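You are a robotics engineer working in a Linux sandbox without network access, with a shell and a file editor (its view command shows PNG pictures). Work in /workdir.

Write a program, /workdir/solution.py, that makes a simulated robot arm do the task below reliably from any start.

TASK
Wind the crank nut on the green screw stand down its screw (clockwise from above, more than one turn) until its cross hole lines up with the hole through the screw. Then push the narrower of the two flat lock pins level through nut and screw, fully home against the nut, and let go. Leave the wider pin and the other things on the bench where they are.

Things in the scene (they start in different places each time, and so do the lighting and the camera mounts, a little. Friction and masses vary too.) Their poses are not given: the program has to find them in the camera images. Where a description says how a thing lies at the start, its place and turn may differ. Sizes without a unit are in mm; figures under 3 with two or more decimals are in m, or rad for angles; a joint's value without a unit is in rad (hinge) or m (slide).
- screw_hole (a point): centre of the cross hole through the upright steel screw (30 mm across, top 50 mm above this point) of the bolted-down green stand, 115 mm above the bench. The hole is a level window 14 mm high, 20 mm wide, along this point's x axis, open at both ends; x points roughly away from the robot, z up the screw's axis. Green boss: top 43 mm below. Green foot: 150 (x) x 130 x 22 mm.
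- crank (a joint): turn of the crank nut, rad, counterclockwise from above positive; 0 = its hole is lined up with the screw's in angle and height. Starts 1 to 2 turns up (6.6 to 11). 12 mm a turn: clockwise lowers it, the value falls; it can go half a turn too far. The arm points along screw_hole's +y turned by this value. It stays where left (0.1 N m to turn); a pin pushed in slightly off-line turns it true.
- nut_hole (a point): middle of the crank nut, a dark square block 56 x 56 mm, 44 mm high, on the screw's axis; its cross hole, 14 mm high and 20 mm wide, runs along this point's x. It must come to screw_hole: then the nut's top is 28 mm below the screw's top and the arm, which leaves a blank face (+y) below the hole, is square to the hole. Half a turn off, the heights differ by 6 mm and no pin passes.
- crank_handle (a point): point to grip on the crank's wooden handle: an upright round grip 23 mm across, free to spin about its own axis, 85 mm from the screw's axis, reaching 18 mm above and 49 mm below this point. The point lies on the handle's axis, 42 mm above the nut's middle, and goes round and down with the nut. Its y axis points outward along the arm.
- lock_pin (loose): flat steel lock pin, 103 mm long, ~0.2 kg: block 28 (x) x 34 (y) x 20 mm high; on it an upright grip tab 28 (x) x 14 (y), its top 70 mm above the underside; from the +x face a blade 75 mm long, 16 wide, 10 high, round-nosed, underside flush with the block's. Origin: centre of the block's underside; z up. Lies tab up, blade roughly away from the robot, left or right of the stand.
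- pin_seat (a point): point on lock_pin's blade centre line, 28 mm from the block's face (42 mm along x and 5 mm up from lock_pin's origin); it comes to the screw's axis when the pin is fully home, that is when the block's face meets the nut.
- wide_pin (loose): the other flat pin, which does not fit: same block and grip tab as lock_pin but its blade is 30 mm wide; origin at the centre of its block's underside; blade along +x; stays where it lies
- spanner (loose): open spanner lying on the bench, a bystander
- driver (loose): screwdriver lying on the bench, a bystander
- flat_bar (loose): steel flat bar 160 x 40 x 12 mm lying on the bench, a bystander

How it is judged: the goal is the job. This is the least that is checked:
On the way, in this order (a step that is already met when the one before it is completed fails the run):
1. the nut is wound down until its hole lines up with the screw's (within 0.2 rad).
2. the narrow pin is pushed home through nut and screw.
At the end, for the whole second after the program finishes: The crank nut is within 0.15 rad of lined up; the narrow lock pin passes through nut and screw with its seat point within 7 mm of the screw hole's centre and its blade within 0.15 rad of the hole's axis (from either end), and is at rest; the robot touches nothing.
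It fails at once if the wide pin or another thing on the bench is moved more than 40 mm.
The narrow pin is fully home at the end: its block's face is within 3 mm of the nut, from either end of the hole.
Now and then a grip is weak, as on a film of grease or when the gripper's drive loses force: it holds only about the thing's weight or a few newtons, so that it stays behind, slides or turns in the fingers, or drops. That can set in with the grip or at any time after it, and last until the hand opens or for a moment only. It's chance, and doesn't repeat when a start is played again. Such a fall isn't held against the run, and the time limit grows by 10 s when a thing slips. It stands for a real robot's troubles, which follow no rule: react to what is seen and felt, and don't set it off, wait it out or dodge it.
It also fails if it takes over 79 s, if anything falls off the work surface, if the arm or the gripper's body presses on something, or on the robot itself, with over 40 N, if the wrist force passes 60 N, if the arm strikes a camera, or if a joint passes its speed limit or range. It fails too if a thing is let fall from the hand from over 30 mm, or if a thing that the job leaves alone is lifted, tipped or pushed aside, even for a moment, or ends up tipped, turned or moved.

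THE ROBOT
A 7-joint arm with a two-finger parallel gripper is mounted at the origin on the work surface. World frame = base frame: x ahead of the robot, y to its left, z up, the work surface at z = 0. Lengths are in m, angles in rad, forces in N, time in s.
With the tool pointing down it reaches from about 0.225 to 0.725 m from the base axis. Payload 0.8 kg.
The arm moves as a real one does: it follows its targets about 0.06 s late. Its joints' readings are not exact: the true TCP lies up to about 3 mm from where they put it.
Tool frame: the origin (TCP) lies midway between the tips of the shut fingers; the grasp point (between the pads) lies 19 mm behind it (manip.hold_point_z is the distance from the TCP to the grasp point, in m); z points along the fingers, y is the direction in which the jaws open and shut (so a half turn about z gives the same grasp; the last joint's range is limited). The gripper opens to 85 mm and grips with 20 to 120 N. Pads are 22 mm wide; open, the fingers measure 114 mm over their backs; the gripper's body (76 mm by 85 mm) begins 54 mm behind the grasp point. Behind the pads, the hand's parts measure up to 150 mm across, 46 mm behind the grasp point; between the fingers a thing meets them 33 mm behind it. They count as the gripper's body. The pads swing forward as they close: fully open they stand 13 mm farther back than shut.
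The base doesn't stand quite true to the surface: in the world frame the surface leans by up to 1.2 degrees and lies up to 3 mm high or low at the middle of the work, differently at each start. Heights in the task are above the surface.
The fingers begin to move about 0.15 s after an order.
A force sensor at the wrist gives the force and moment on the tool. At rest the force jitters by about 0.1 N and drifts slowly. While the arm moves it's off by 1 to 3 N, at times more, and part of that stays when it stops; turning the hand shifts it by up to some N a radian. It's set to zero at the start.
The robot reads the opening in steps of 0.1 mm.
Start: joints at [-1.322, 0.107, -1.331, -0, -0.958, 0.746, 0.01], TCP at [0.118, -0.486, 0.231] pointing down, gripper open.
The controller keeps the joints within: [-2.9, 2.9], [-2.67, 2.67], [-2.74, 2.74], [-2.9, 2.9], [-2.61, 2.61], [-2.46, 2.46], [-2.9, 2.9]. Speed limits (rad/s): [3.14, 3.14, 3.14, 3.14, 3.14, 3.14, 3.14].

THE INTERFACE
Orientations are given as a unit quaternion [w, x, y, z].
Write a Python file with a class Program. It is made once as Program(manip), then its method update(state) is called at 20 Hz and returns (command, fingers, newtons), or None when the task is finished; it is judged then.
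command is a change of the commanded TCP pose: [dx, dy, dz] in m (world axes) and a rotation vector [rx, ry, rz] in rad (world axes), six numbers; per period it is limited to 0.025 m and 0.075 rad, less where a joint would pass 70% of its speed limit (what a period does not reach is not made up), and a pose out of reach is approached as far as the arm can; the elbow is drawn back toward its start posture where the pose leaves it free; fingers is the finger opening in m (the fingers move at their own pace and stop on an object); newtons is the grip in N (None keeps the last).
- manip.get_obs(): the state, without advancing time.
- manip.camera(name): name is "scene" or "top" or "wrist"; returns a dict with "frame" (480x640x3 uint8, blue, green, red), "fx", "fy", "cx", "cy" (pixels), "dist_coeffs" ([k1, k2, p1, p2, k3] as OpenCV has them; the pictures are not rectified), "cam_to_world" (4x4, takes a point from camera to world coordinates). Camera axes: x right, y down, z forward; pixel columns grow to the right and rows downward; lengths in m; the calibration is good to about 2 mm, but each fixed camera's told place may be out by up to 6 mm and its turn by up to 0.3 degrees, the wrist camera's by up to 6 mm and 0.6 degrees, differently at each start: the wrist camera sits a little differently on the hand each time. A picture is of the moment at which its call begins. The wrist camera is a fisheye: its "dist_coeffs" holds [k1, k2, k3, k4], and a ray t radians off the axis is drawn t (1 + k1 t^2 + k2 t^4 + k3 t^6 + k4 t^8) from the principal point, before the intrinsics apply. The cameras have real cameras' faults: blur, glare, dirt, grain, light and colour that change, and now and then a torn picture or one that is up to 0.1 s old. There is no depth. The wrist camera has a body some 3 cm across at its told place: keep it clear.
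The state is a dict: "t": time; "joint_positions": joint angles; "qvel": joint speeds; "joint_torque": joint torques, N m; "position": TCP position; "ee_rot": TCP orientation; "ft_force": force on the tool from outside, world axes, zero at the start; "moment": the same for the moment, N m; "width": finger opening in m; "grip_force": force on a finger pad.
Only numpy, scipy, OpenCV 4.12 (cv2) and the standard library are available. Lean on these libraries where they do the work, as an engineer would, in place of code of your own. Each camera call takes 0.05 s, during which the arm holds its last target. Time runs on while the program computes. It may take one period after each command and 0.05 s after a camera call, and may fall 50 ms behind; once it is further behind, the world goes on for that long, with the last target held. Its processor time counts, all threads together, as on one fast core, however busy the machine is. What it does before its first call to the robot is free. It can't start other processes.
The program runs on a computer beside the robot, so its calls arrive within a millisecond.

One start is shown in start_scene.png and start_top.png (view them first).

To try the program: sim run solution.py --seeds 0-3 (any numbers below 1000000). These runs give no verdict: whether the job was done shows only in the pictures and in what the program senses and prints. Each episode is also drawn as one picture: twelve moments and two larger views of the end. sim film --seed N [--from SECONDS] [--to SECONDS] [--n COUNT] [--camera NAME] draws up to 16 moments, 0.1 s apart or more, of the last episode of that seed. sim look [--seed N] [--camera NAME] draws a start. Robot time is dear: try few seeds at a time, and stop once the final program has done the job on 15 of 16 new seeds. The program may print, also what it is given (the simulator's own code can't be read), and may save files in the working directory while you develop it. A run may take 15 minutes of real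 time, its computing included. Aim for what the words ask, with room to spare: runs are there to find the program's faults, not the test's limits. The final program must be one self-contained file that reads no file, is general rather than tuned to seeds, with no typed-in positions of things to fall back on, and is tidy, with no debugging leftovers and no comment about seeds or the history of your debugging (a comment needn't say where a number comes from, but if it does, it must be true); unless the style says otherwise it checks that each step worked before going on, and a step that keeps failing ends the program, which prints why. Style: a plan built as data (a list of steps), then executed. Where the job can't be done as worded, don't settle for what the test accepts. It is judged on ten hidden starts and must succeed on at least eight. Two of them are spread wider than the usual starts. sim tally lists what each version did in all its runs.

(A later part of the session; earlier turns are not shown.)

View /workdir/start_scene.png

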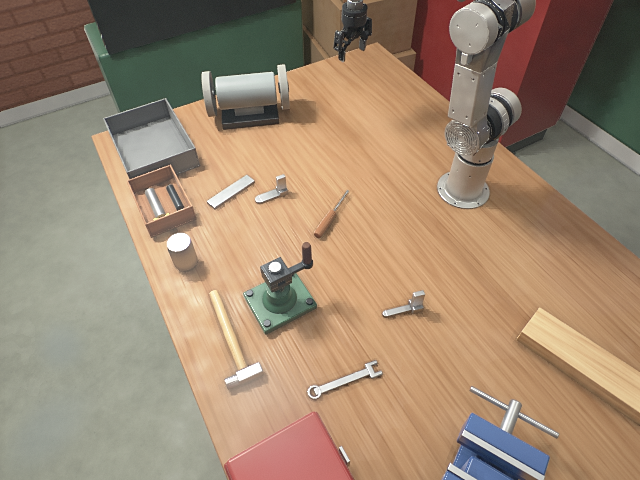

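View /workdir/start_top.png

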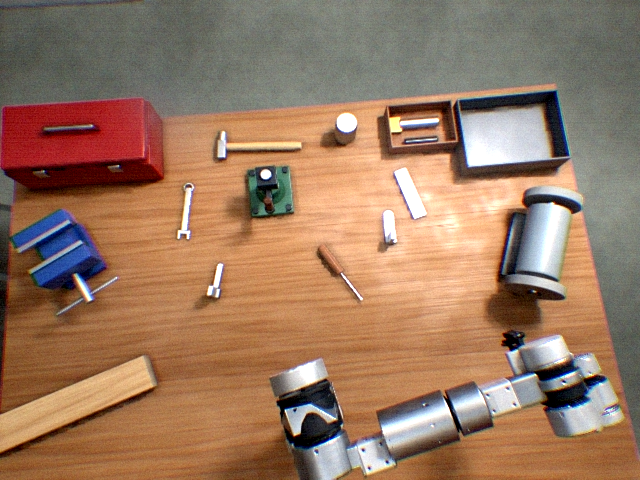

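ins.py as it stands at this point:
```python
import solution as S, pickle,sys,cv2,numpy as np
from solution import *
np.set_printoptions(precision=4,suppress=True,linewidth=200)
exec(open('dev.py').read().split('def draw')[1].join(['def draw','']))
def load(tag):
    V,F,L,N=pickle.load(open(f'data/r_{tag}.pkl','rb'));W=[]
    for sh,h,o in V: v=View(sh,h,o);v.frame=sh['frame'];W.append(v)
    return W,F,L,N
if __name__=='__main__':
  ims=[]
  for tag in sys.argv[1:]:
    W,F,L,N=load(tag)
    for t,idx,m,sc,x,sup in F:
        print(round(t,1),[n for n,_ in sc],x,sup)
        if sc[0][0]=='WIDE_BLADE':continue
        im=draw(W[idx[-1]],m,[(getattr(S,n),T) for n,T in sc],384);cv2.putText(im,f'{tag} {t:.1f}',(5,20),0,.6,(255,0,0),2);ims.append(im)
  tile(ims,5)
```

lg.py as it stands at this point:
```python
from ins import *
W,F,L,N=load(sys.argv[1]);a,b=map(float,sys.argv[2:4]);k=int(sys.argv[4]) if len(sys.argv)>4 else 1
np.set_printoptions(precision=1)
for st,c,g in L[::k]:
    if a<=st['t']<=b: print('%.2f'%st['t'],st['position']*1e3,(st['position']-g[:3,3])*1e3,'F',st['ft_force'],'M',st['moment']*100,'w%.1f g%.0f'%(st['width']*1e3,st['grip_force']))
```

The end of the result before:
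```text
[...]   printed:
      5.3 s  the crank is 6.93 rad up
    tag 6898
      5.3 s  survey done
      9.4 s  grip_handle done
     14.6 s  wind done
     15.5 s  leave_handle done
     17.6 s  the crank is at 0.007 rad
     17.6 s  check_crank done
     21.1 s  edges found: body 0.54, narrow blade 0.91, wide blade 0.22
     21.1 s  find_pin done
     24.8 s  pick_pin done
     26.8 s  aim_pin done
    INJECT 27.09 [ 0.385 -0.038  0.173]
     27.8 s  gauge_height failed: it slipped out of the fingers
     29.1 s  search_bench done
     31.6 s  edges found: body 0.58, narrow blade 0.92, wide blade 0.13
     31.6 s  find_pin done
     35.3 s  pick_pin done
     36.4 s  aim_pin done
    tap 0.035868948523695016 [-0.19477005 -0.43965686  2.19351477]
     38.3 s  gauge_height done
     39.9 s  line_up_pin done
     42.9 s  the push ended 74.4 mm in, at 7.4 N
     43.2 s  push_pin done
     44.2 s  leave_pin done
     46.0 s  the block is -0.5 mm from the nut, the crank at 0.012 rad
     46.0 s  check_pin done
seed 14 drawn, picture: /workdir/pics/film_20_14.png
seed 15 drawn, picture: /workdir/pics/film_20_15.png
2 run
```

```bash
cd /workdir; python3 ins.py 9347 8689 2977 6898 | head -8; python3 lg.py 9347 9.5 12; sim film --seed 14 --from 10 --to 12 --n 4 --camera scene;sim film --seed 14 --from 10 --to 12 --n 4 --camera wrist; sim tally | tail -3
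```

View /workdir/a.png

View /workdir/pics/film_20_14.png

```text
5.7 ['STAND', 'CRANK'] [ 0.0072  0.0025  0.     -0.0061 -0.0048  0.006  -0.0113  0.0015 -0.0008 -0.0034 -0.0029 -0.0018  0.0028  0.0001] [0.769  0.7139]
14.6 ['STAND', 'CRANK'] [ 0.0001 -0.0001 -0.     -0.0017  0.0002  0.0005 -0.0202  0.0017 -0.     -0.      0.      0.     -0.0002  0.    ] [0.792  0.7012]
22.8 ['STAND', 'CRANK'] [-0.     -0.0002 -0.0001 -0.0019  0.0004  0.0015 -0.0221  0.002  -0.     -0.      0.      0.0001 -0.0003  0.0001] [0.7851 0.7066]
30.9 ['STAND', 'CRANK'] [ 0.     -0.     -0.     -0.0001  0.0004  0.0014 -0.0239  0.002  -0.     -0.      0.      0.0001 -0.0001  0.0001] [0.7698 0.7336]
5.7 ['STAND', 'CRANK'] [ 0.0014  0.005   0.0002 -0.0039  0.0075 -0.0017  0.0073  0.0002 -0.0022 -0.0008 -0.0011 -0.002  -0.0029 -0.0024] [0.7559 0.7007]
18.1 ['STAND', 'CRANK'] [-0.0004  0.0003  0.0003  0.0021  0.0012  0.001   0.0035  0.0006  0.     -0.      0.      0.0002  0.0003  0.0001] [0.8667 0.7676]
21.5 ['NARROW_BLADE', 'PIN_BODY'] [ 0.0005  0.0008 -0.0023 -0.0016  0.0001 -0.0188] [0.9326 0.5132]
21.5 ['WIDE_BLADE', 'PIN_BODY'] [ 0.0003 -0.0004 -0.0055 -0.0011  0.0002  0.0238] [0.5584 0.5126]
9.54 [471.2  -4.2 154.4] [-0.2  2.1  0.8] F [-1.5  6.4  4.4] M [130.5  25.2  -2.3] w34.3 g4
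9.59 [471.9  -0.3 155. ] [0.4 5.5 1.4] F [-1.1 11.2  4.6] M [192.4  16.6  -2.5] w26.8 g5
9.64 [472.    1.6 155.2] [0.6 7.  1.6] F [-0.9 11.9  5.8] M [149.7  25.6  -1.3] w22.1 g40
9.69 [472.    1.6 155.2] [0.6 6.6 1.6] F [-1.2 11.7  6.4] M [181.6  18.   -5.7] w22.1 g40
9.74 [472.    1.6 155.2] [0.6 6.3 1.6] F [-1.2 10.   6. ] M [145.2  17.   -5.1] w22.1 g40
9.79 [472.    1.6 155.2] [0.7 5.9 1.7] F [-1.3  9.4  6.1] M [141.   18.   -3.6] w22.1 g40
9.84 [472.    1.6 155.2] [0.7 5.7 1.7] F [-1.1  8.7  5.6] M [122.5  17.2  -3.5] w22.1 g40
9.89 [472.    1.7 155.2] [0.7 5.4 1.7] F [-1.1  8.4  5.4] M [120.3  18.   -3.4] w22.1 g40
9.94 [472.    1.7 155.3] [0.7 5.1 1.7] F [-1.1  7.8  5.4] M [109.7  14.7  -4.3] w22.1 g40
9.99 [472.    1.7 155.3] [0.8 4.9 1.7] F [-1.2  7.5  5.3] M [107.2  16.8  -3.6] w22.1 g40
10.04 [472.    1.7 155.3] [0.8 4.6 1.7] F [-1.2  7.3  5.2] M [101.7  16.8  -2.8] w22.1 g40
10.09 [472.    1.7 155.3] [0.8 4.4 1.7] F [-1.   7.   5.1] M [96.9 15.2 -2.8] w22.1 g40
10.14 [472.    1.7 155.3] [0.8 4.2 1.7] F [-0.9  6.7  5.2] M [94.1 15.4 -3.4] w22.1 g39
10.19 [472.    1.7 155.3] [0.8 4.  1.7] F [-1.   6.3  4.9] M [90.1 16.9 -1.3] w22.1 g39
10.24 [472.    1.7 155.3] [0.9 3.8 1.7] F [-0.9  6.   5. ] M [84.  15.1 -3.2] w22.1 g39
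10.29 [472.    1.7 155.3] [0.9 3.6 1.8] F [-0.9  5.9  4.9] M [81.3 15.4 -3.6] w22.1 g39
10.34 [472.    1.7 155.3] [0.9 3.4 1.8] F [-0.7  5.4  4.8] M [78.8 14.2 -2.9] w22.1 g39
10.39 [472.    1.7 155.3] [0.9 3.3 1.8] F [-0.8  5.3  4.6] M [75.3 14.4 -2.1] w22.1 g39
10.44 [472.    1.7 155.3] [0.9 3.1 1.8] F [-0.8  5.   4.5] M [73.7 14.4 -0.5] w22.1 g39
10.49 [472.    1.7 155.3] [0.9 2.9 1.8] F [-0.7  4.9  4.4] M [73.3 12.2 -1.2] w22.1 g39
10.54 [472.    1.7 155.3] [0.9 2.8 1.8] F [-0.8  5.3  5.2] M [83.1 13.7 -2.8] w22.1 g39
10.59 [472.    1.7 155.3] [1.  2.6 1.8] F [-0.7  5.2  5.3] M [82.  16.  -1.9] w22.1 g39
10.64 [472.    1.7 155.3] [1.  2.4 1.8] F [-0.8  4.9  5.3] M [78.  15.3 -1. ] w22.1 g39
10.69 [472.    1.7 155.3] [1.  2.3 1.8] F [-0.9  4.7  5.1] M [76.5 15.2 -1.4] w22.1 g39
10.74 [472.    1.7 155.3] [1.  2.2 1.8] F [-0.6  4.6  5.1] M [71.7 14.8 -1.9] w22.1 g39
10.79 [472.    1.7 155.3] [1.  2.  1.8] F [-0.7  4.5  5.1] M [70.1 15.9 -2.9] w22.1 g39
10.84 [472.    1.8 155.3] [1.  1.9 1.8] F [-0.8  4.4  5.1] M [65.8 13.4 -2.2] w22.1 g39
10.89 [472.    1.8 155.3] [1.  1.8 1.8] F [-0.7  4.1  5.1] M [63.6 14.4 -4.1] w22.1 g39
10.94 [472.    1.8 155.3] [1.  1.7 1.8] F [-0.6  4.2  5.3] M [64.5 14.5 -2.1] w22.1 g39
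10.99 [472.    1.8 155.3] [1.  1.6 1.8] F [-0.5  4.   5.1] M [59.4 14.6 -1.7] w22.1 g39
11.04 [472.    1.8 155.3] [1.1 1.4 1.8] F [-0.6  3.8  5.2] M [57.4 14.1 -0.2] w22.1 g39
11.09 [472.    1.8 155.3] [1.1 1.3 1.8] F [-0.5  3.7  5. ] M [55.1 15.5 -1.6] w22.1 g39
11.14 [472.    1.8 155.3] [1.1 1.2 1.8] F [-0.8  3.5  5.1] M [54.4 14.3 -1.1] w22.1 g39
11.19 [472.    1.8 155.3] [1.1 1.1 1.8] F [-0.6  3.3  5.1] M [52.  12.2 -1.2] w22.1 g39
11.24 [472.    1.8 155.3] [1.6 0.5 1.7] F [-0.7  3.2  5. ] M [50.4 13.5  0.1] w22.1 g39
11.29 [472.    1.8 155.3] [ 2.5 -0.9  1.6] F [-0.5  3.   5.2] M [47.2 13.3  0.3] w22.1 g39
11.34 [472.    1.8 155.4] [ 3.9 -3.1  1.6] F [0.4 1.7 4.3] M [30.   1.   1.2] w22.1 g39
11.39 [472.    1.9 155.4] [ 5.6 -5.9  1.7] F [ 1.6 -0.1  3.4] M [  0.2 -18.    1.5] w22.1 g39
11.44 [472.    2.  155.5] [ 7.7 -9.6  1.8] F [ 3.5 -3.2  2.3] M [-51.9 -44.2   1.6] w22.1 g39
11.49 [472.    2.1 155.5] [  9.8 -14.1   2. ] F [ 6.2 -8.5  1. ] M [-126.   -82.7    2.2] w22.1 g39
11.54 [472.    2.2 155.6] [ 11.9 -19.5   2.3] F [  8.4 -14.5  -0.5] M [-208.1 -119.5    5. ] w22.1 g39
11.59 [472.    2.4 155.7] [ 13.7 -25.9   2.6] F [ 12.1 -20.3  -2.6] M [-304.4 -154.2    2.9] w22.1 g39
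11.64 [472.1   2.5 155.8] [ 13.8 -25.8   2.7] F [ 14.3 -27.9  -4.4] M [-426.9 -196.5    6.9] w22.1 g40
11.69 [472.1   2.7 155.9] [ 13.8 -25.6   2.8] F [ 16.2 -35.7  -6.1] M [-556.6 -230.6    5.8] w22.1 g41
11.74 [472.2   2.6 156. ] [ 13.8 -25.6   2.8] F [ 15.9 -34.1  -5.1] M [-508.3 -229.5    5.7] w22.1 g42
11.79 [472.2   2.6 155.9] [ 13.8 -25.6   2.8] F [ 15.8 -34.2  -5. ] M [-507.8 -227.3    6.6] w22.1 g42
11.84 [462.9   4.  155. ] [  4.6 -24.3   1.9] F [  1.  -26.8   3.5] M [-449.1  -30.7  -13.5] w28.1 g13
11.89 [458.9   7.4 154.5] [  0.6 -20.9   1.3] F [  0.7 -21.3   0.5] M [-378.4  -21.6  -16.1] w35.4 g11
11.94 [459.6  11.  153.5] [  1.2 -17.2   0.4] F [  3.2 -15.7  -1.7] M [-273.4  -47.9   -8.3] w42.8 g8
11.99 [457.4  14.2 152.6] [ -0.9 -14.1  -1.8] F [  0.3 -14.3  -0.2] M [-259.7  -17.2  -14.2] w49.4 g8
picture: /workdir/pics/part_1_14.png
picture: /workdir/pics/part_2_14.png
version 5, devrun.py: 2 runs, on seeds 12-13; peak wrist force 8 N, highest fall 89 mm, largest shift of a thing to be left alone 216 mm
version 6, devrun.py: 2 runs, on seeds 14-15; peak wrist force 38 N, highest fall 101 mm, largest shift of a thing to be left alone 0 mm
The program as it stands hasn't run.
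```

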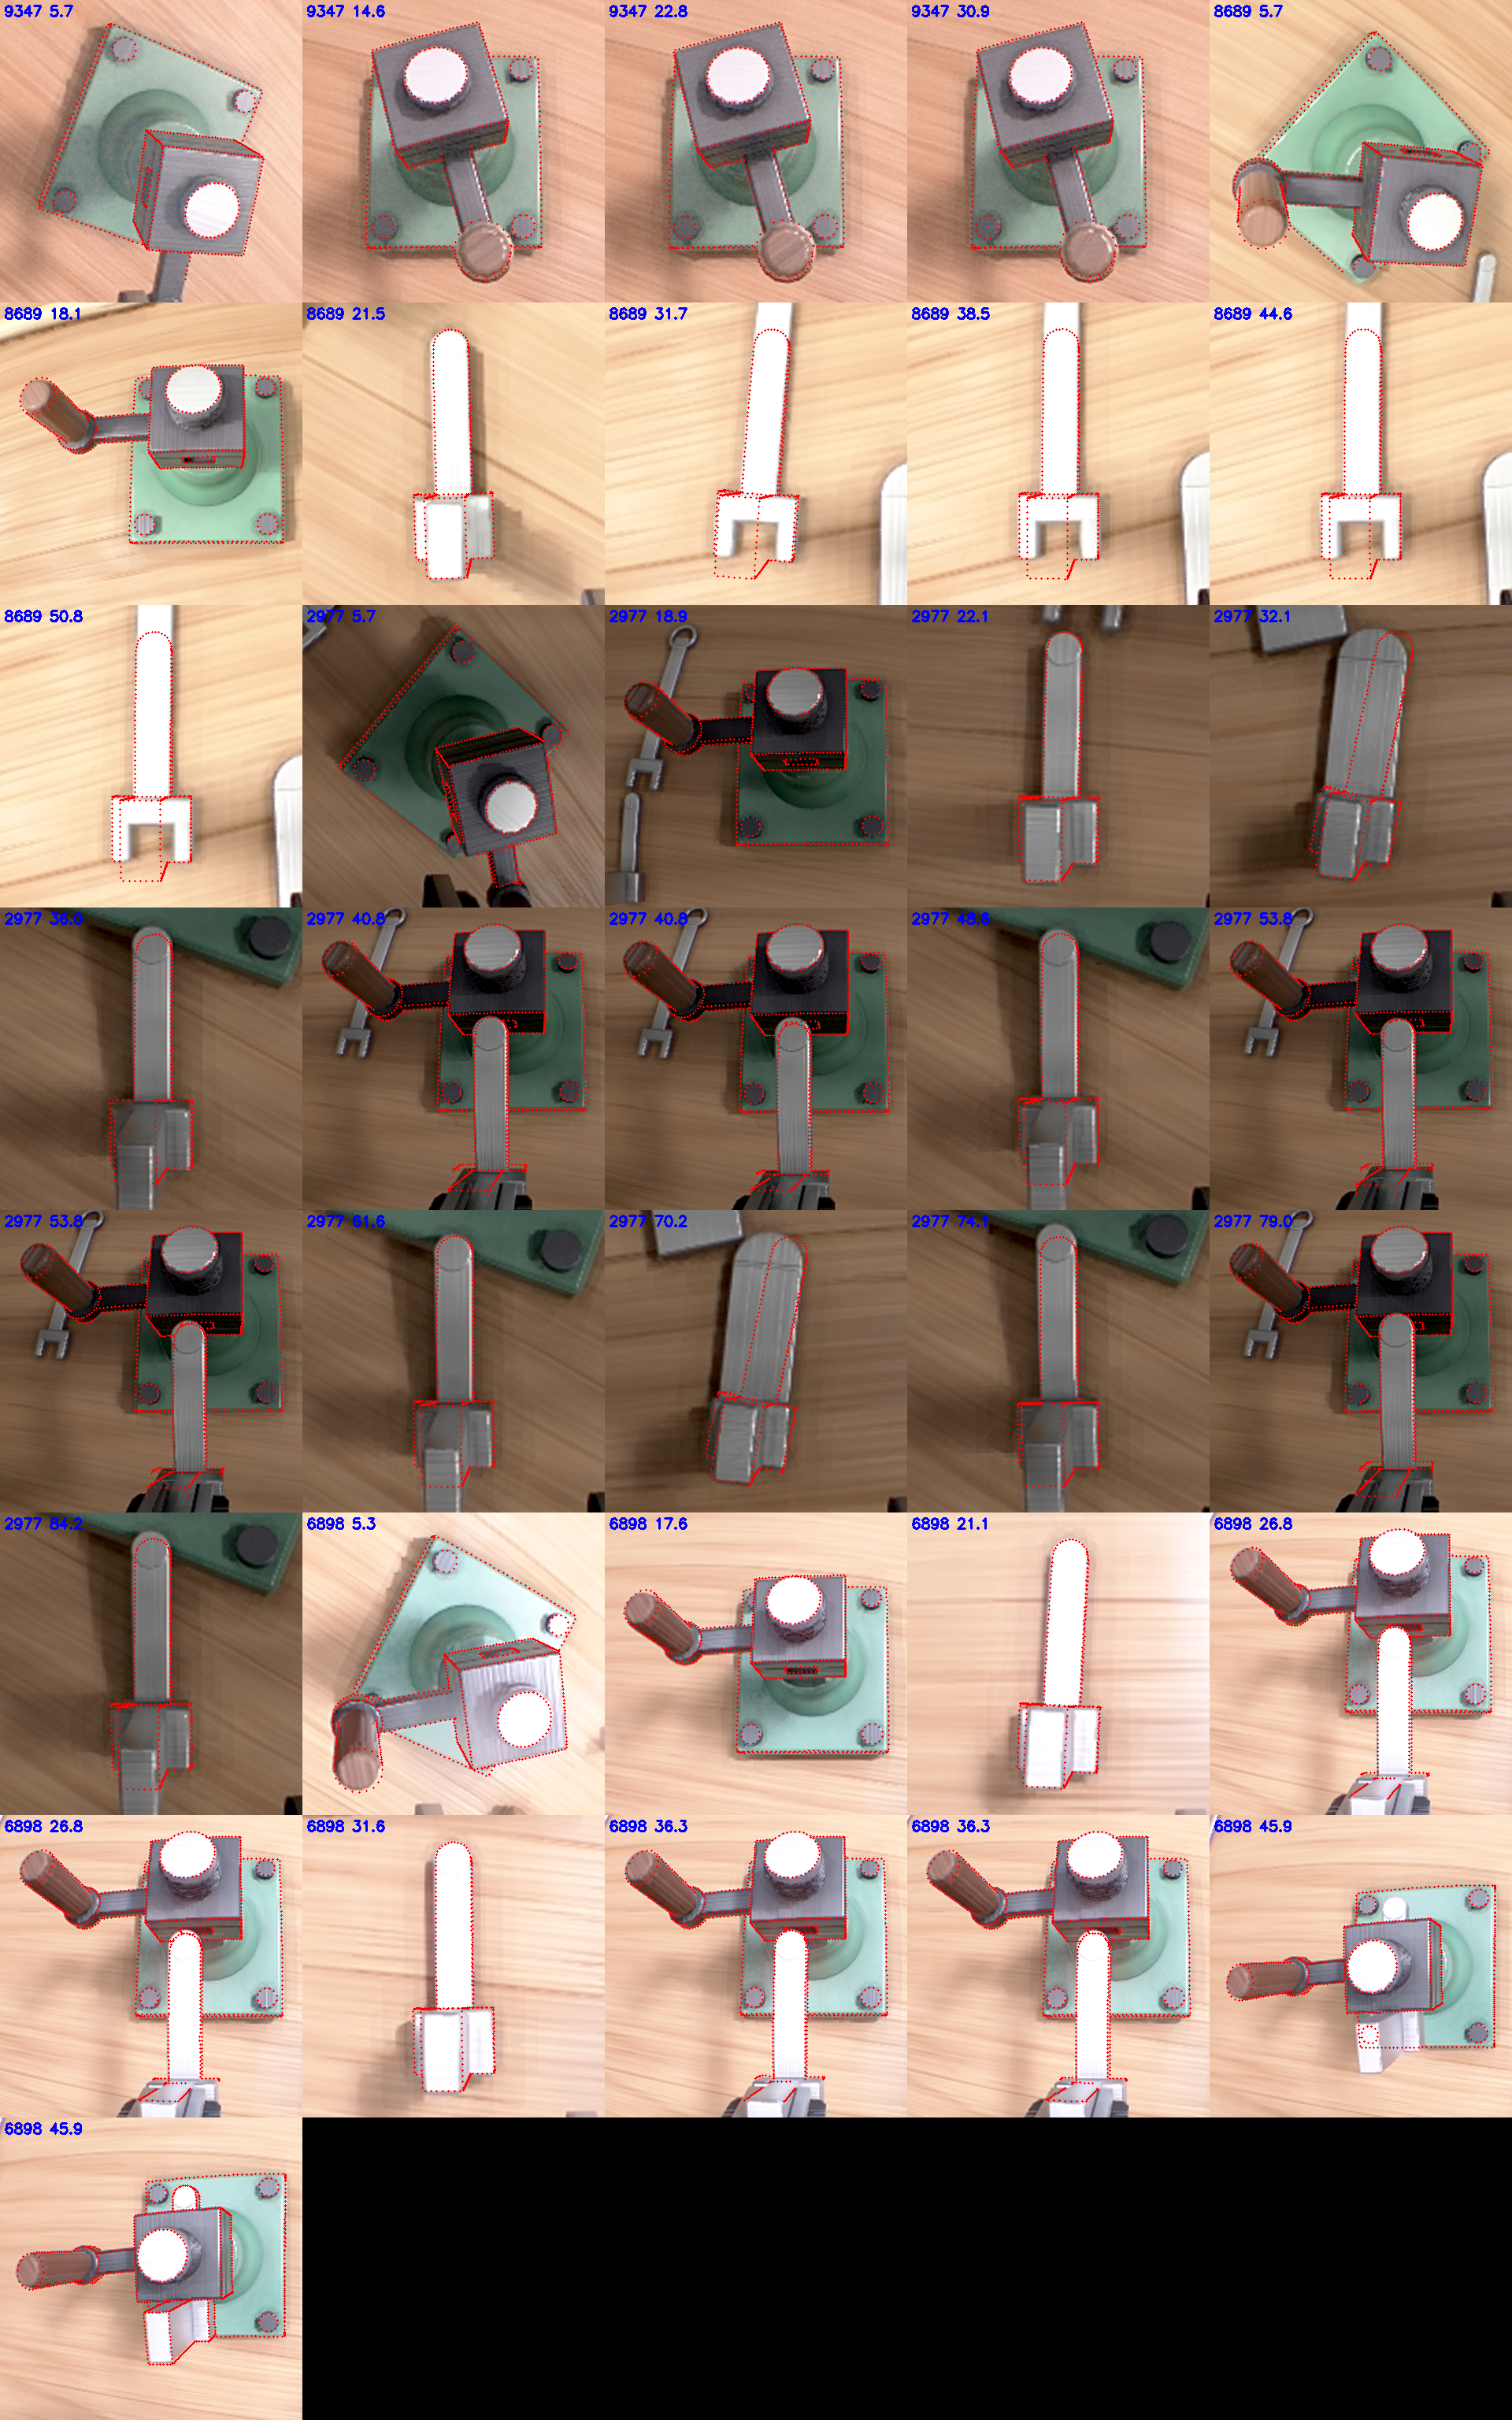

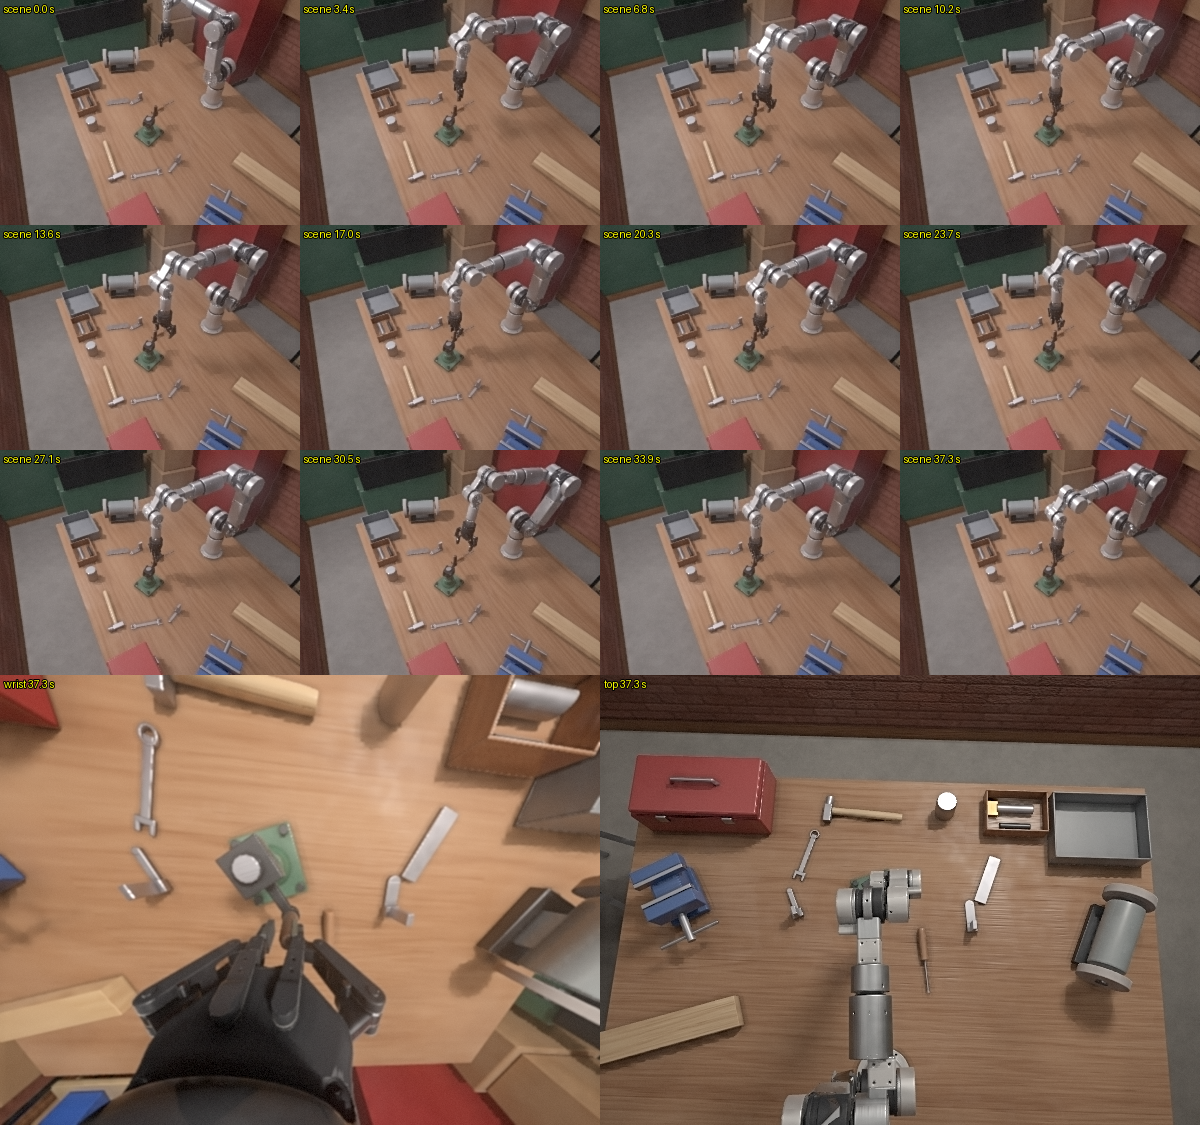

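```bash
cd /workdir; python3 lg.py 9347 6.8 9.6 2; python3 -c "
from ins import *
W,F,L,N=load('9347')
for f in F: print(f[3][0][1][:3,3],heading(f[3][0][1]),apply(f[3][1][1],np.array([0,.085,.042])))
for st,c,g in L[::6][:45]: print(round(st['t'],1),st['joint_positions'].round(2),st['joint_torque'].round(1),difference(g,pose(st['position'],Rotation.from_quat(st['ee_rot'],scalar_first=True).as_rotvec()))[3:])
"
```

View /workdir/pics/part_2_14.png

View /workdir/pics/film_18_13.png

```text
6.84 [474.   82.  247.8] [ 1.6 27.5 12.4] F [-0.2  1.6 -2.6] M [ 1.4  0.6 -0.7] w58.6 g0
6.94 [473.5  53.2 242.6] [ 1.7 25.5 12.4] F [-0.9 -0.  -1.3] M [-0.6  0.1  0.4] w55.1 g0
7.04 [472.8  25.6 237.3] [ 1.5 18.8 11.2] F [ 0.2  0.5 -0.7] M [-5.4 -0.3  0.3] w55.1 g0
7.14 [471.9   3.9 232.9] [0.8 8.6 9.1] F [ 1.5 -0.3 -0.1] M [-7.1 -0.2 -1. ] w55.1 g0
7.24 [471.2  -8.  230.4] [ 0.1 -1.8  6.8] F [ 0.2 -0.9 -0.7] M [-9.7  0.9 -0.6] w55.1 g0
7.34 [471.1  -8.7 229.7] [ 0.  -2.5  6.1] F [-0.1  0.6 -0. ] M [1.2 1.4 0.8] w55.1 g0
7.44 [471.2  -8.8 229.8] [ 0.2 -2.6  6.2] F [ 0.1 -0.2 -0.4] M [-3.8 -0.   0.2] w55.1 g0
7.54 [470.9  -8.3 229.3] [-0.1 -2.1  5.8] F [-0.1  0.4 -0.5] M [ 1.3  1.7 -0.8] w55.1 g0
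7.64 [471.8  -7.7 228. ] [ 0.7 -1.5  4.4] F [-0.1  0.8  0.3] M [ 0.6 -3.6 -0.2] w55.1 g0
7.74 [470.8  -6.7 224.5] [-0.3 -0.5  0.9] F [ 0.3  0.3 -0.7] M [ 0.1  0.2 -0.6] w55.1 g0
7.84 [470.6  -6.5 223.4] [-0.5 -0.3  1.8] F [-0.2  0.3 -0.2] M [ 1.  -0.4 -0.4] w55.1 g0
7.94 [471.1  -6.6 222.9] [ 0.  -0.3  6.7] F [0.3 0.1 0.6] M [ 0.2 -0.5 -0.3] w55.1 g0
8.04 [471.9  -6.5 218. ] [ 0.7 -0.2 10.3] F [1.  0.6 0.5] M [ 0.5 -2.4  0.1] w55.1 g0
8.14 [471.   -6.5 208.3] [-0.2 -0.2 11.1] F [1.  0.9 0.3] M [-0.4  0.2 -1.6] w55.1 g0
8.24 [471.   -6.4 197.3] [-0.3  0.  11.7] F [ 0.2  0.6 -0.2] M [-0.6 -1.7  0.4] w55.1 g0
8.34 [470.9  -6.3 185.6] [-0.4  0.1 11.1] F [0.5 0.7 0.3] M [ 1.  -0.5  0.4] w55.1 g0
8.44 [470.9  -6.3 174.2] [-0.6  0.1  9.3] F [-0.   0.1  0.1] M [-0.4  0.3  0.2] w55.1 g0
8.54 [470.9  -6.3 164.6] [-0.6  0.1  6.8] F [-0.  -0.5 -0.5] M [ 1.1 -1.9  0.1] w55.1 g0
8.64 [470.9  -6.3 157.6] [-0.6  0.2  3.5] F [-0.2 -0.1 -0.7] M [ 0.6 -0.9  0. ] w55.1 g0
8.74 [471.   -6.5 154. ] [-0.5  0.   0.4] F [ 0.7  0.1 -0.3] M [ 1.4 -0.7 -1.2] w55.1 g0
8.84 [471.3  -6.6 154. ] [-0.2 -0.1  0.4] F [0.1 0.1 0.2] M [ 0.1 -1.   0.3] w55.1 g0
8.94 [471.4  -6.6 153.9] [-0.1 -0.2  0.3] F [-0.2  0.3 -0.4] M [-1.5 -0.8 -0.3] w55.1 g0
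9.04 [471.5  -6.7 154. ] [-0.  -0.2  0.4] F [ 0.2  0.3 -0.4] M [-1.7  0.1  0.3] w55.1 g0
9.14 [471.4  -6.7 153.9] [-0.1 -0.2  0.3] F [ 0.4 -0.1 -0.5] M [ 1.4 -1.3  1.4] w55.1 g0
9.24 [471.5  -6.7 154. ] [-0.  -0.2  0.4] F [ 0.4  0.  -0.1] M [ 1.2 -0.6 -0.5] w55.1 g0
9.34 [471.4  -6.7 153.9] [-0.1 -0.2  0.3] F [ 0.2  0.3 -0.1] M [ 1.6  0.6 -0.1] w55.1 g0
9.44 [471.5  -6.7 154. ] [-0.  -0.2  0.4] F [ 0.4 -0.1 -0.2] M [-0.3 -1.3 -0.2] w49.1 g0
9.54 [471.2  -4.2 154.4] [-0.2  2.1  0.8] F [-1.5  6.4  4.4] M [130.5  25.2  -2.3] w34.3 g4
[0.5419 0.042  0.    ] 0.3489383248335163 [ 0.4714 -0.0064  0.1738]
[ 0.542   0.0419 -0.    ] 0.3494404188529683 [ 0.471  -0.0057  0.174 ]
[ 0.5421  0.0418 -0.0001] 0.3509637074738585 [ 0.471  -0.0055  0.1743]
[ 0.5421  0.0418 -0.0001] 0.35238920393517187 [ 0.4711 -0.0054  0.1743]
0.0 [-1.32  0.12 -1.33  0.   -0.96  0.75  0.01] [ -0.1 -25.3  24.5  -0.8   1.9   0.1   0. ] [-0.     -0.      0.0009]
0.6 [-1.3   0.08 -1.36  0.   -0.97  0.74  0.01] [  2.8 -28.8  17.7  -1.2   1.   -0.3   0.1] [0.0099 0.0024 0.0224]
0.9 [-1.19 -0.02 -1.45  0.   -1.01  0.71  0.04] [  2.4 -24.7  18.3  -1.2   1.   -0.3   0.1] [0.0123 0.0041 0.0395]
1.2 [-0.99 -0.14 -1.54  0.   -1.06  0.68  0.1 ] [  1.9 -18.8  18.8  -1.3   1.   -0.3   0.1] [0.0129 0.007  0.0512]
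1.5 [-0.71 -0.21 -1.58  0.   -1.09  0.67  0.21] [  0.8 -15.3  19.3  -1.5   1.1  -0.2   0.1] [0.0115 0.0106 0.0542]
1.8 [-0.43 -0.18 -1.55 -0.   -1.08  0.68  0.33] [ -0.1 -11.3  24.8  -1.5   2.3   0.4   0.1] [0.0081 0.0108 0.0481]
2.1 [-0.21 -0.07 -1.46 -0.   -1.04  0.71  0.41] [ -0.3 -16.7  24.6  -1.6   2.4   0.4   0.1] [0.0059 0.0099 0.0345]
2.4 [-0.09  0.03 -1.36 -0.   -1.    0.75  0.44] [ -0.2 -21.   24.3  -1.7   2.4   0.5   0.1] [0.005  0.0088 0.0154]
2.7 [-0.05  0.07 -1.32 -0.01 -0.98  0.77  0.45] [  0.6 -22.6  24.   -1.6   2.4   0.4   0.1] [ 0.0066  0.0097 -0.0005]
3.1 [-0.05  0.06 -1.32 -0.01 -0.98  0.76  0.44] [  3.8 -37.2  14.   -1.4   0.7  -0.5  -0.1] [ 0.0038 -0.0052  0.044 ]
3.5 [ 0.01 -0.17 -1.55 -0.01 -1.03  0.62  0.27] [  1.5 -21.1  17.2  -1.5   1.2  -0.6  -0.1] [-0.0064 -0.0325  0.1176]
3.8 [ 0.1  -0.49 -1.81 -0.01 -1.1   0.48  0.05] [-0.4 -0.1 21.1 -0.3  2.2 -1.  -0.1] [-0.0028 -0.0003  0.0483]
4.0 [ 0.12 -0.54 -1.85 -0.01 -1.11  0.45  0.01] [-0.2 -2.8 19.  -0.2  2.1 -1.  -0.1] [0.0004 0.0174 0.0009]
4.5 [ 0.12 -0.53 -1.85 -0.   -1.11  0.45  0.01] [ 1.8  1.1 24.7 -0.   2.3 -0.5 -0.1] [-0.0037  0.0213  0.022 ]
4.8 [ 0.16 -0.35 -1.71  0.01 -1.07  0.53 -0.13] [ 2.  -3.9 27.1  0.1  3.1  0.1 -0.1] [-0.0203  0.0523  0.1139]
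5.1 [ 0.25 -0.01 -1.41  0.01 -1.    0.7  -0.37] [  0.6 -26.1  22.8  -1.3   2.1   0.4  -0.1] [-0.0175  0.0288  0.0671]
5.4 [ 0.27  0.07 -1.32  0.01 -0.98  0.76 -0.43] [  0.6 -26.2  24.   -1.2   2.    0.3  -0.1] [-0.0064  0.0034  0.0005]
5.7 [ 0.27  0.07 -1.32  0.   -0.98  0.76 -0.43] [  1.  -26.5  24.3  -1.4   2.    0.4  -0.1] [-0.0074  0.0097  0.0004]
6.7 [ 0.23  0.05 -1.34  0.   -0.98  0.75 -0.37] [ -3.5 -26.4  17.5  -1.7   1.1  -0.4   0.1] [-0.0074  0.0149 -0.1131]
7.0 [ 0.07  0.   -1.42 -0.   -0.99  0.71 -0.17] [  1.1 -23.8  19.5  -1.2   1.3  -0.4   0.1] [-0.0004  0.0151 -0.0981]
7.3 [-0.   -0.   -1.44 -0.01 -0.99  0.69 -0.08] [  1.7 -23.7  19.1  -0.5   2.3  -0.4   0.1] [0.001  0.0138 0.0002]
7.6 [-0.    0.   -1.44 -0.   -0.99  0.69 -0.08] [  1.5 -17.6  19.8  -0.    2.2   0.2   0.1] [ 0.0009  0.0123 -0.0001]
7.9 [ 0.    0.01 -1.44 -0.   -0.99  0.69 -0.08] [  1.2 -18.3  17.1  -0.1   2.3  -0.5   0.1] [-0.0002  0.0022  0.0001]
8.2 [ 0.    0.02 -1.49 -0.   -0.97  0.65 -0.08] [  0.3 -19.1  18.3  -0.1   2.3  -0.4   0.1] [-0.0006  0.0009 -0.0002]
8.5 [ 0.    0.03 -1.55 -0.   -0.95  0.6  -0.08] [ -1.1 -20.6  19.5  -0.1   2.2  -0.3   0. ] [-0.0007 -0.0004 -0.0005]
8.8 [-0.    0.04 -1.57 -0.   -0.94  0.58 -0.08] [ -1.1 -21.6  19.6  -0.2   2.1  -0.4   0. ] [-0.0007  0.001  -0.    ]
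9.1 [-0.    0.04 -1.57 -0.   -0.94  0.58 -0.08] [ -1.2 -22.1  19.6  -0.3   2.   -0.2   0. ] [-0.0007  0.0012  0.0002]
9.4 [-0.    0.04 -1.57 -0.   -0.94  0.58 -0.08] [ -1.1 -23.2  19.5  -0.3   2.2   0.1   0. ] [-0.0007  0.0014  0.0002]
9.7 [ 0.01  0.04 -1.57  0.01 -0.94  0.58 -0.07] [ -3.4 -23.   18.3  -4.4   2.1   0.   -0. ] [-0.0137  0.0034 -0.0025]
10.0 [ 0.01  0.04 -1.57  0.01 -0.94  0.58 -0.07] [ -1.7 -23.3  17.6  -3.9   2.1   0.1   0. ] [-0.0111  0.0036 -0.0012]
10.3 [ 0.01  0.04 -1.57  0.   -0.94  0.58 -0.07] [ -1.  -23.6  17.   -3.3   2.2   0.1   0. ] [-0.0089  0.0038 -0.0006]
10.6 [ 0.01  0.04 -1.57  0.   -0.94  0.58 -0.07] [ -0.7 -23.4  16.7  -3.2   2.1   0.1   0. ] [-0.007   0.004  -0.0002]
10.9 [ 0.01  0.04 -1.57  0.   -0.94  0.58 -0.06] [ -0.3 -23.4  16.6  -2.8   2.1   0.1   0. ] [-0.0056  0.0042  0.0001]
11.2 [ 0.01  0.04 -1.57  0.   -0.94  0.58 -0.06] [  0.1 -23.4  16.6  -2.6   2.    0.1   0. ] [-0.0045  0.0044  0.0005]
11.5 [ 0.03  0.02 -1.59 -0.02 -0.94  0.57 -0.04] [  8.8 -25.1  15.9   3.4  -1.9   1.6   0.1] [0.0141 0.0216 0.0046]
11.8 [ 0.06  0.   -1.61 -0.05 -0.95  0.57 -0.  ] [ 14.  -24.4  16.6  10.4   0.8   0.2   0. ] [0.0399 0.0125 0.016 ]
12.1 [ 0.07  0.   -1.61 -0.03 -0.96  0.58  0.  ] [  8.7 -30.5  31.3   5.2   1.2   0.7  -0.1] [ 0.022  -0.0115  0.0128]
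12.4 [ 0.08 -0.02 -1.51 -0.01 -1.    0.66 -0.  ] [  1.8 -24.2  26.3  -0.4   2.    0.   -0. ] [ 0.0025 -0.0192  0.0025]
12.7 [ 0.09 -0.02 -1.46 -0.01 -1.    0.69 -0.02] [  5.5 -16.7  25.1   0.4   2.1   0.4  -0.1] [ 0.0015 -0.002   0.0795]
13.0 [ 0.18  0.01 -1.43 -0.   -0.99  0.7  -0.16] [ -2.6 -20.9  23.8  -0.6   2.2   0.5  -0.1] [-0.0015 -0.0037  0.0097]
13.3 [ 0.18  0.01 -1.43 -0.   -0.99  0.71 -0.17] [ -0.8 -19.8  24.5  -1.    2.4   0.3  -0.1] [-0.0009 -0.001  -0.0002]
13.8 [ 0.13 -0.1  -1.54  0.01 -1.    0.63 -0.22] [ -3.9 -28.4  15.5  -0.1   0.8  -0.5  -0.1] [ 0.0206 -0.054  -0.0023]
14.1 [-0.07 -0.38 -1.8   0.09 -1.04  0.46 -0.41] [ 3.7 -2.5 22.7  0.6  2.  -0.8 -0.1] [ 0.0098 -0.0126  0.0031]
14.4 [-0.1  -0.4  -1.82  0.1  -1.04  0.44 -0.44] [ 1.3 -7.4 19.3  0.5  2.  -0.8 -0.1] [0.0001 0.0038 0.0005]
15.1 [-0.09 -0.4  -1.82  0.1  -1.04  0.44 -0.44] [ 3.  -0.3 27.1 -1.   2.6  0.1  0.1] [-0.006   0.0232 -0.0245]
```

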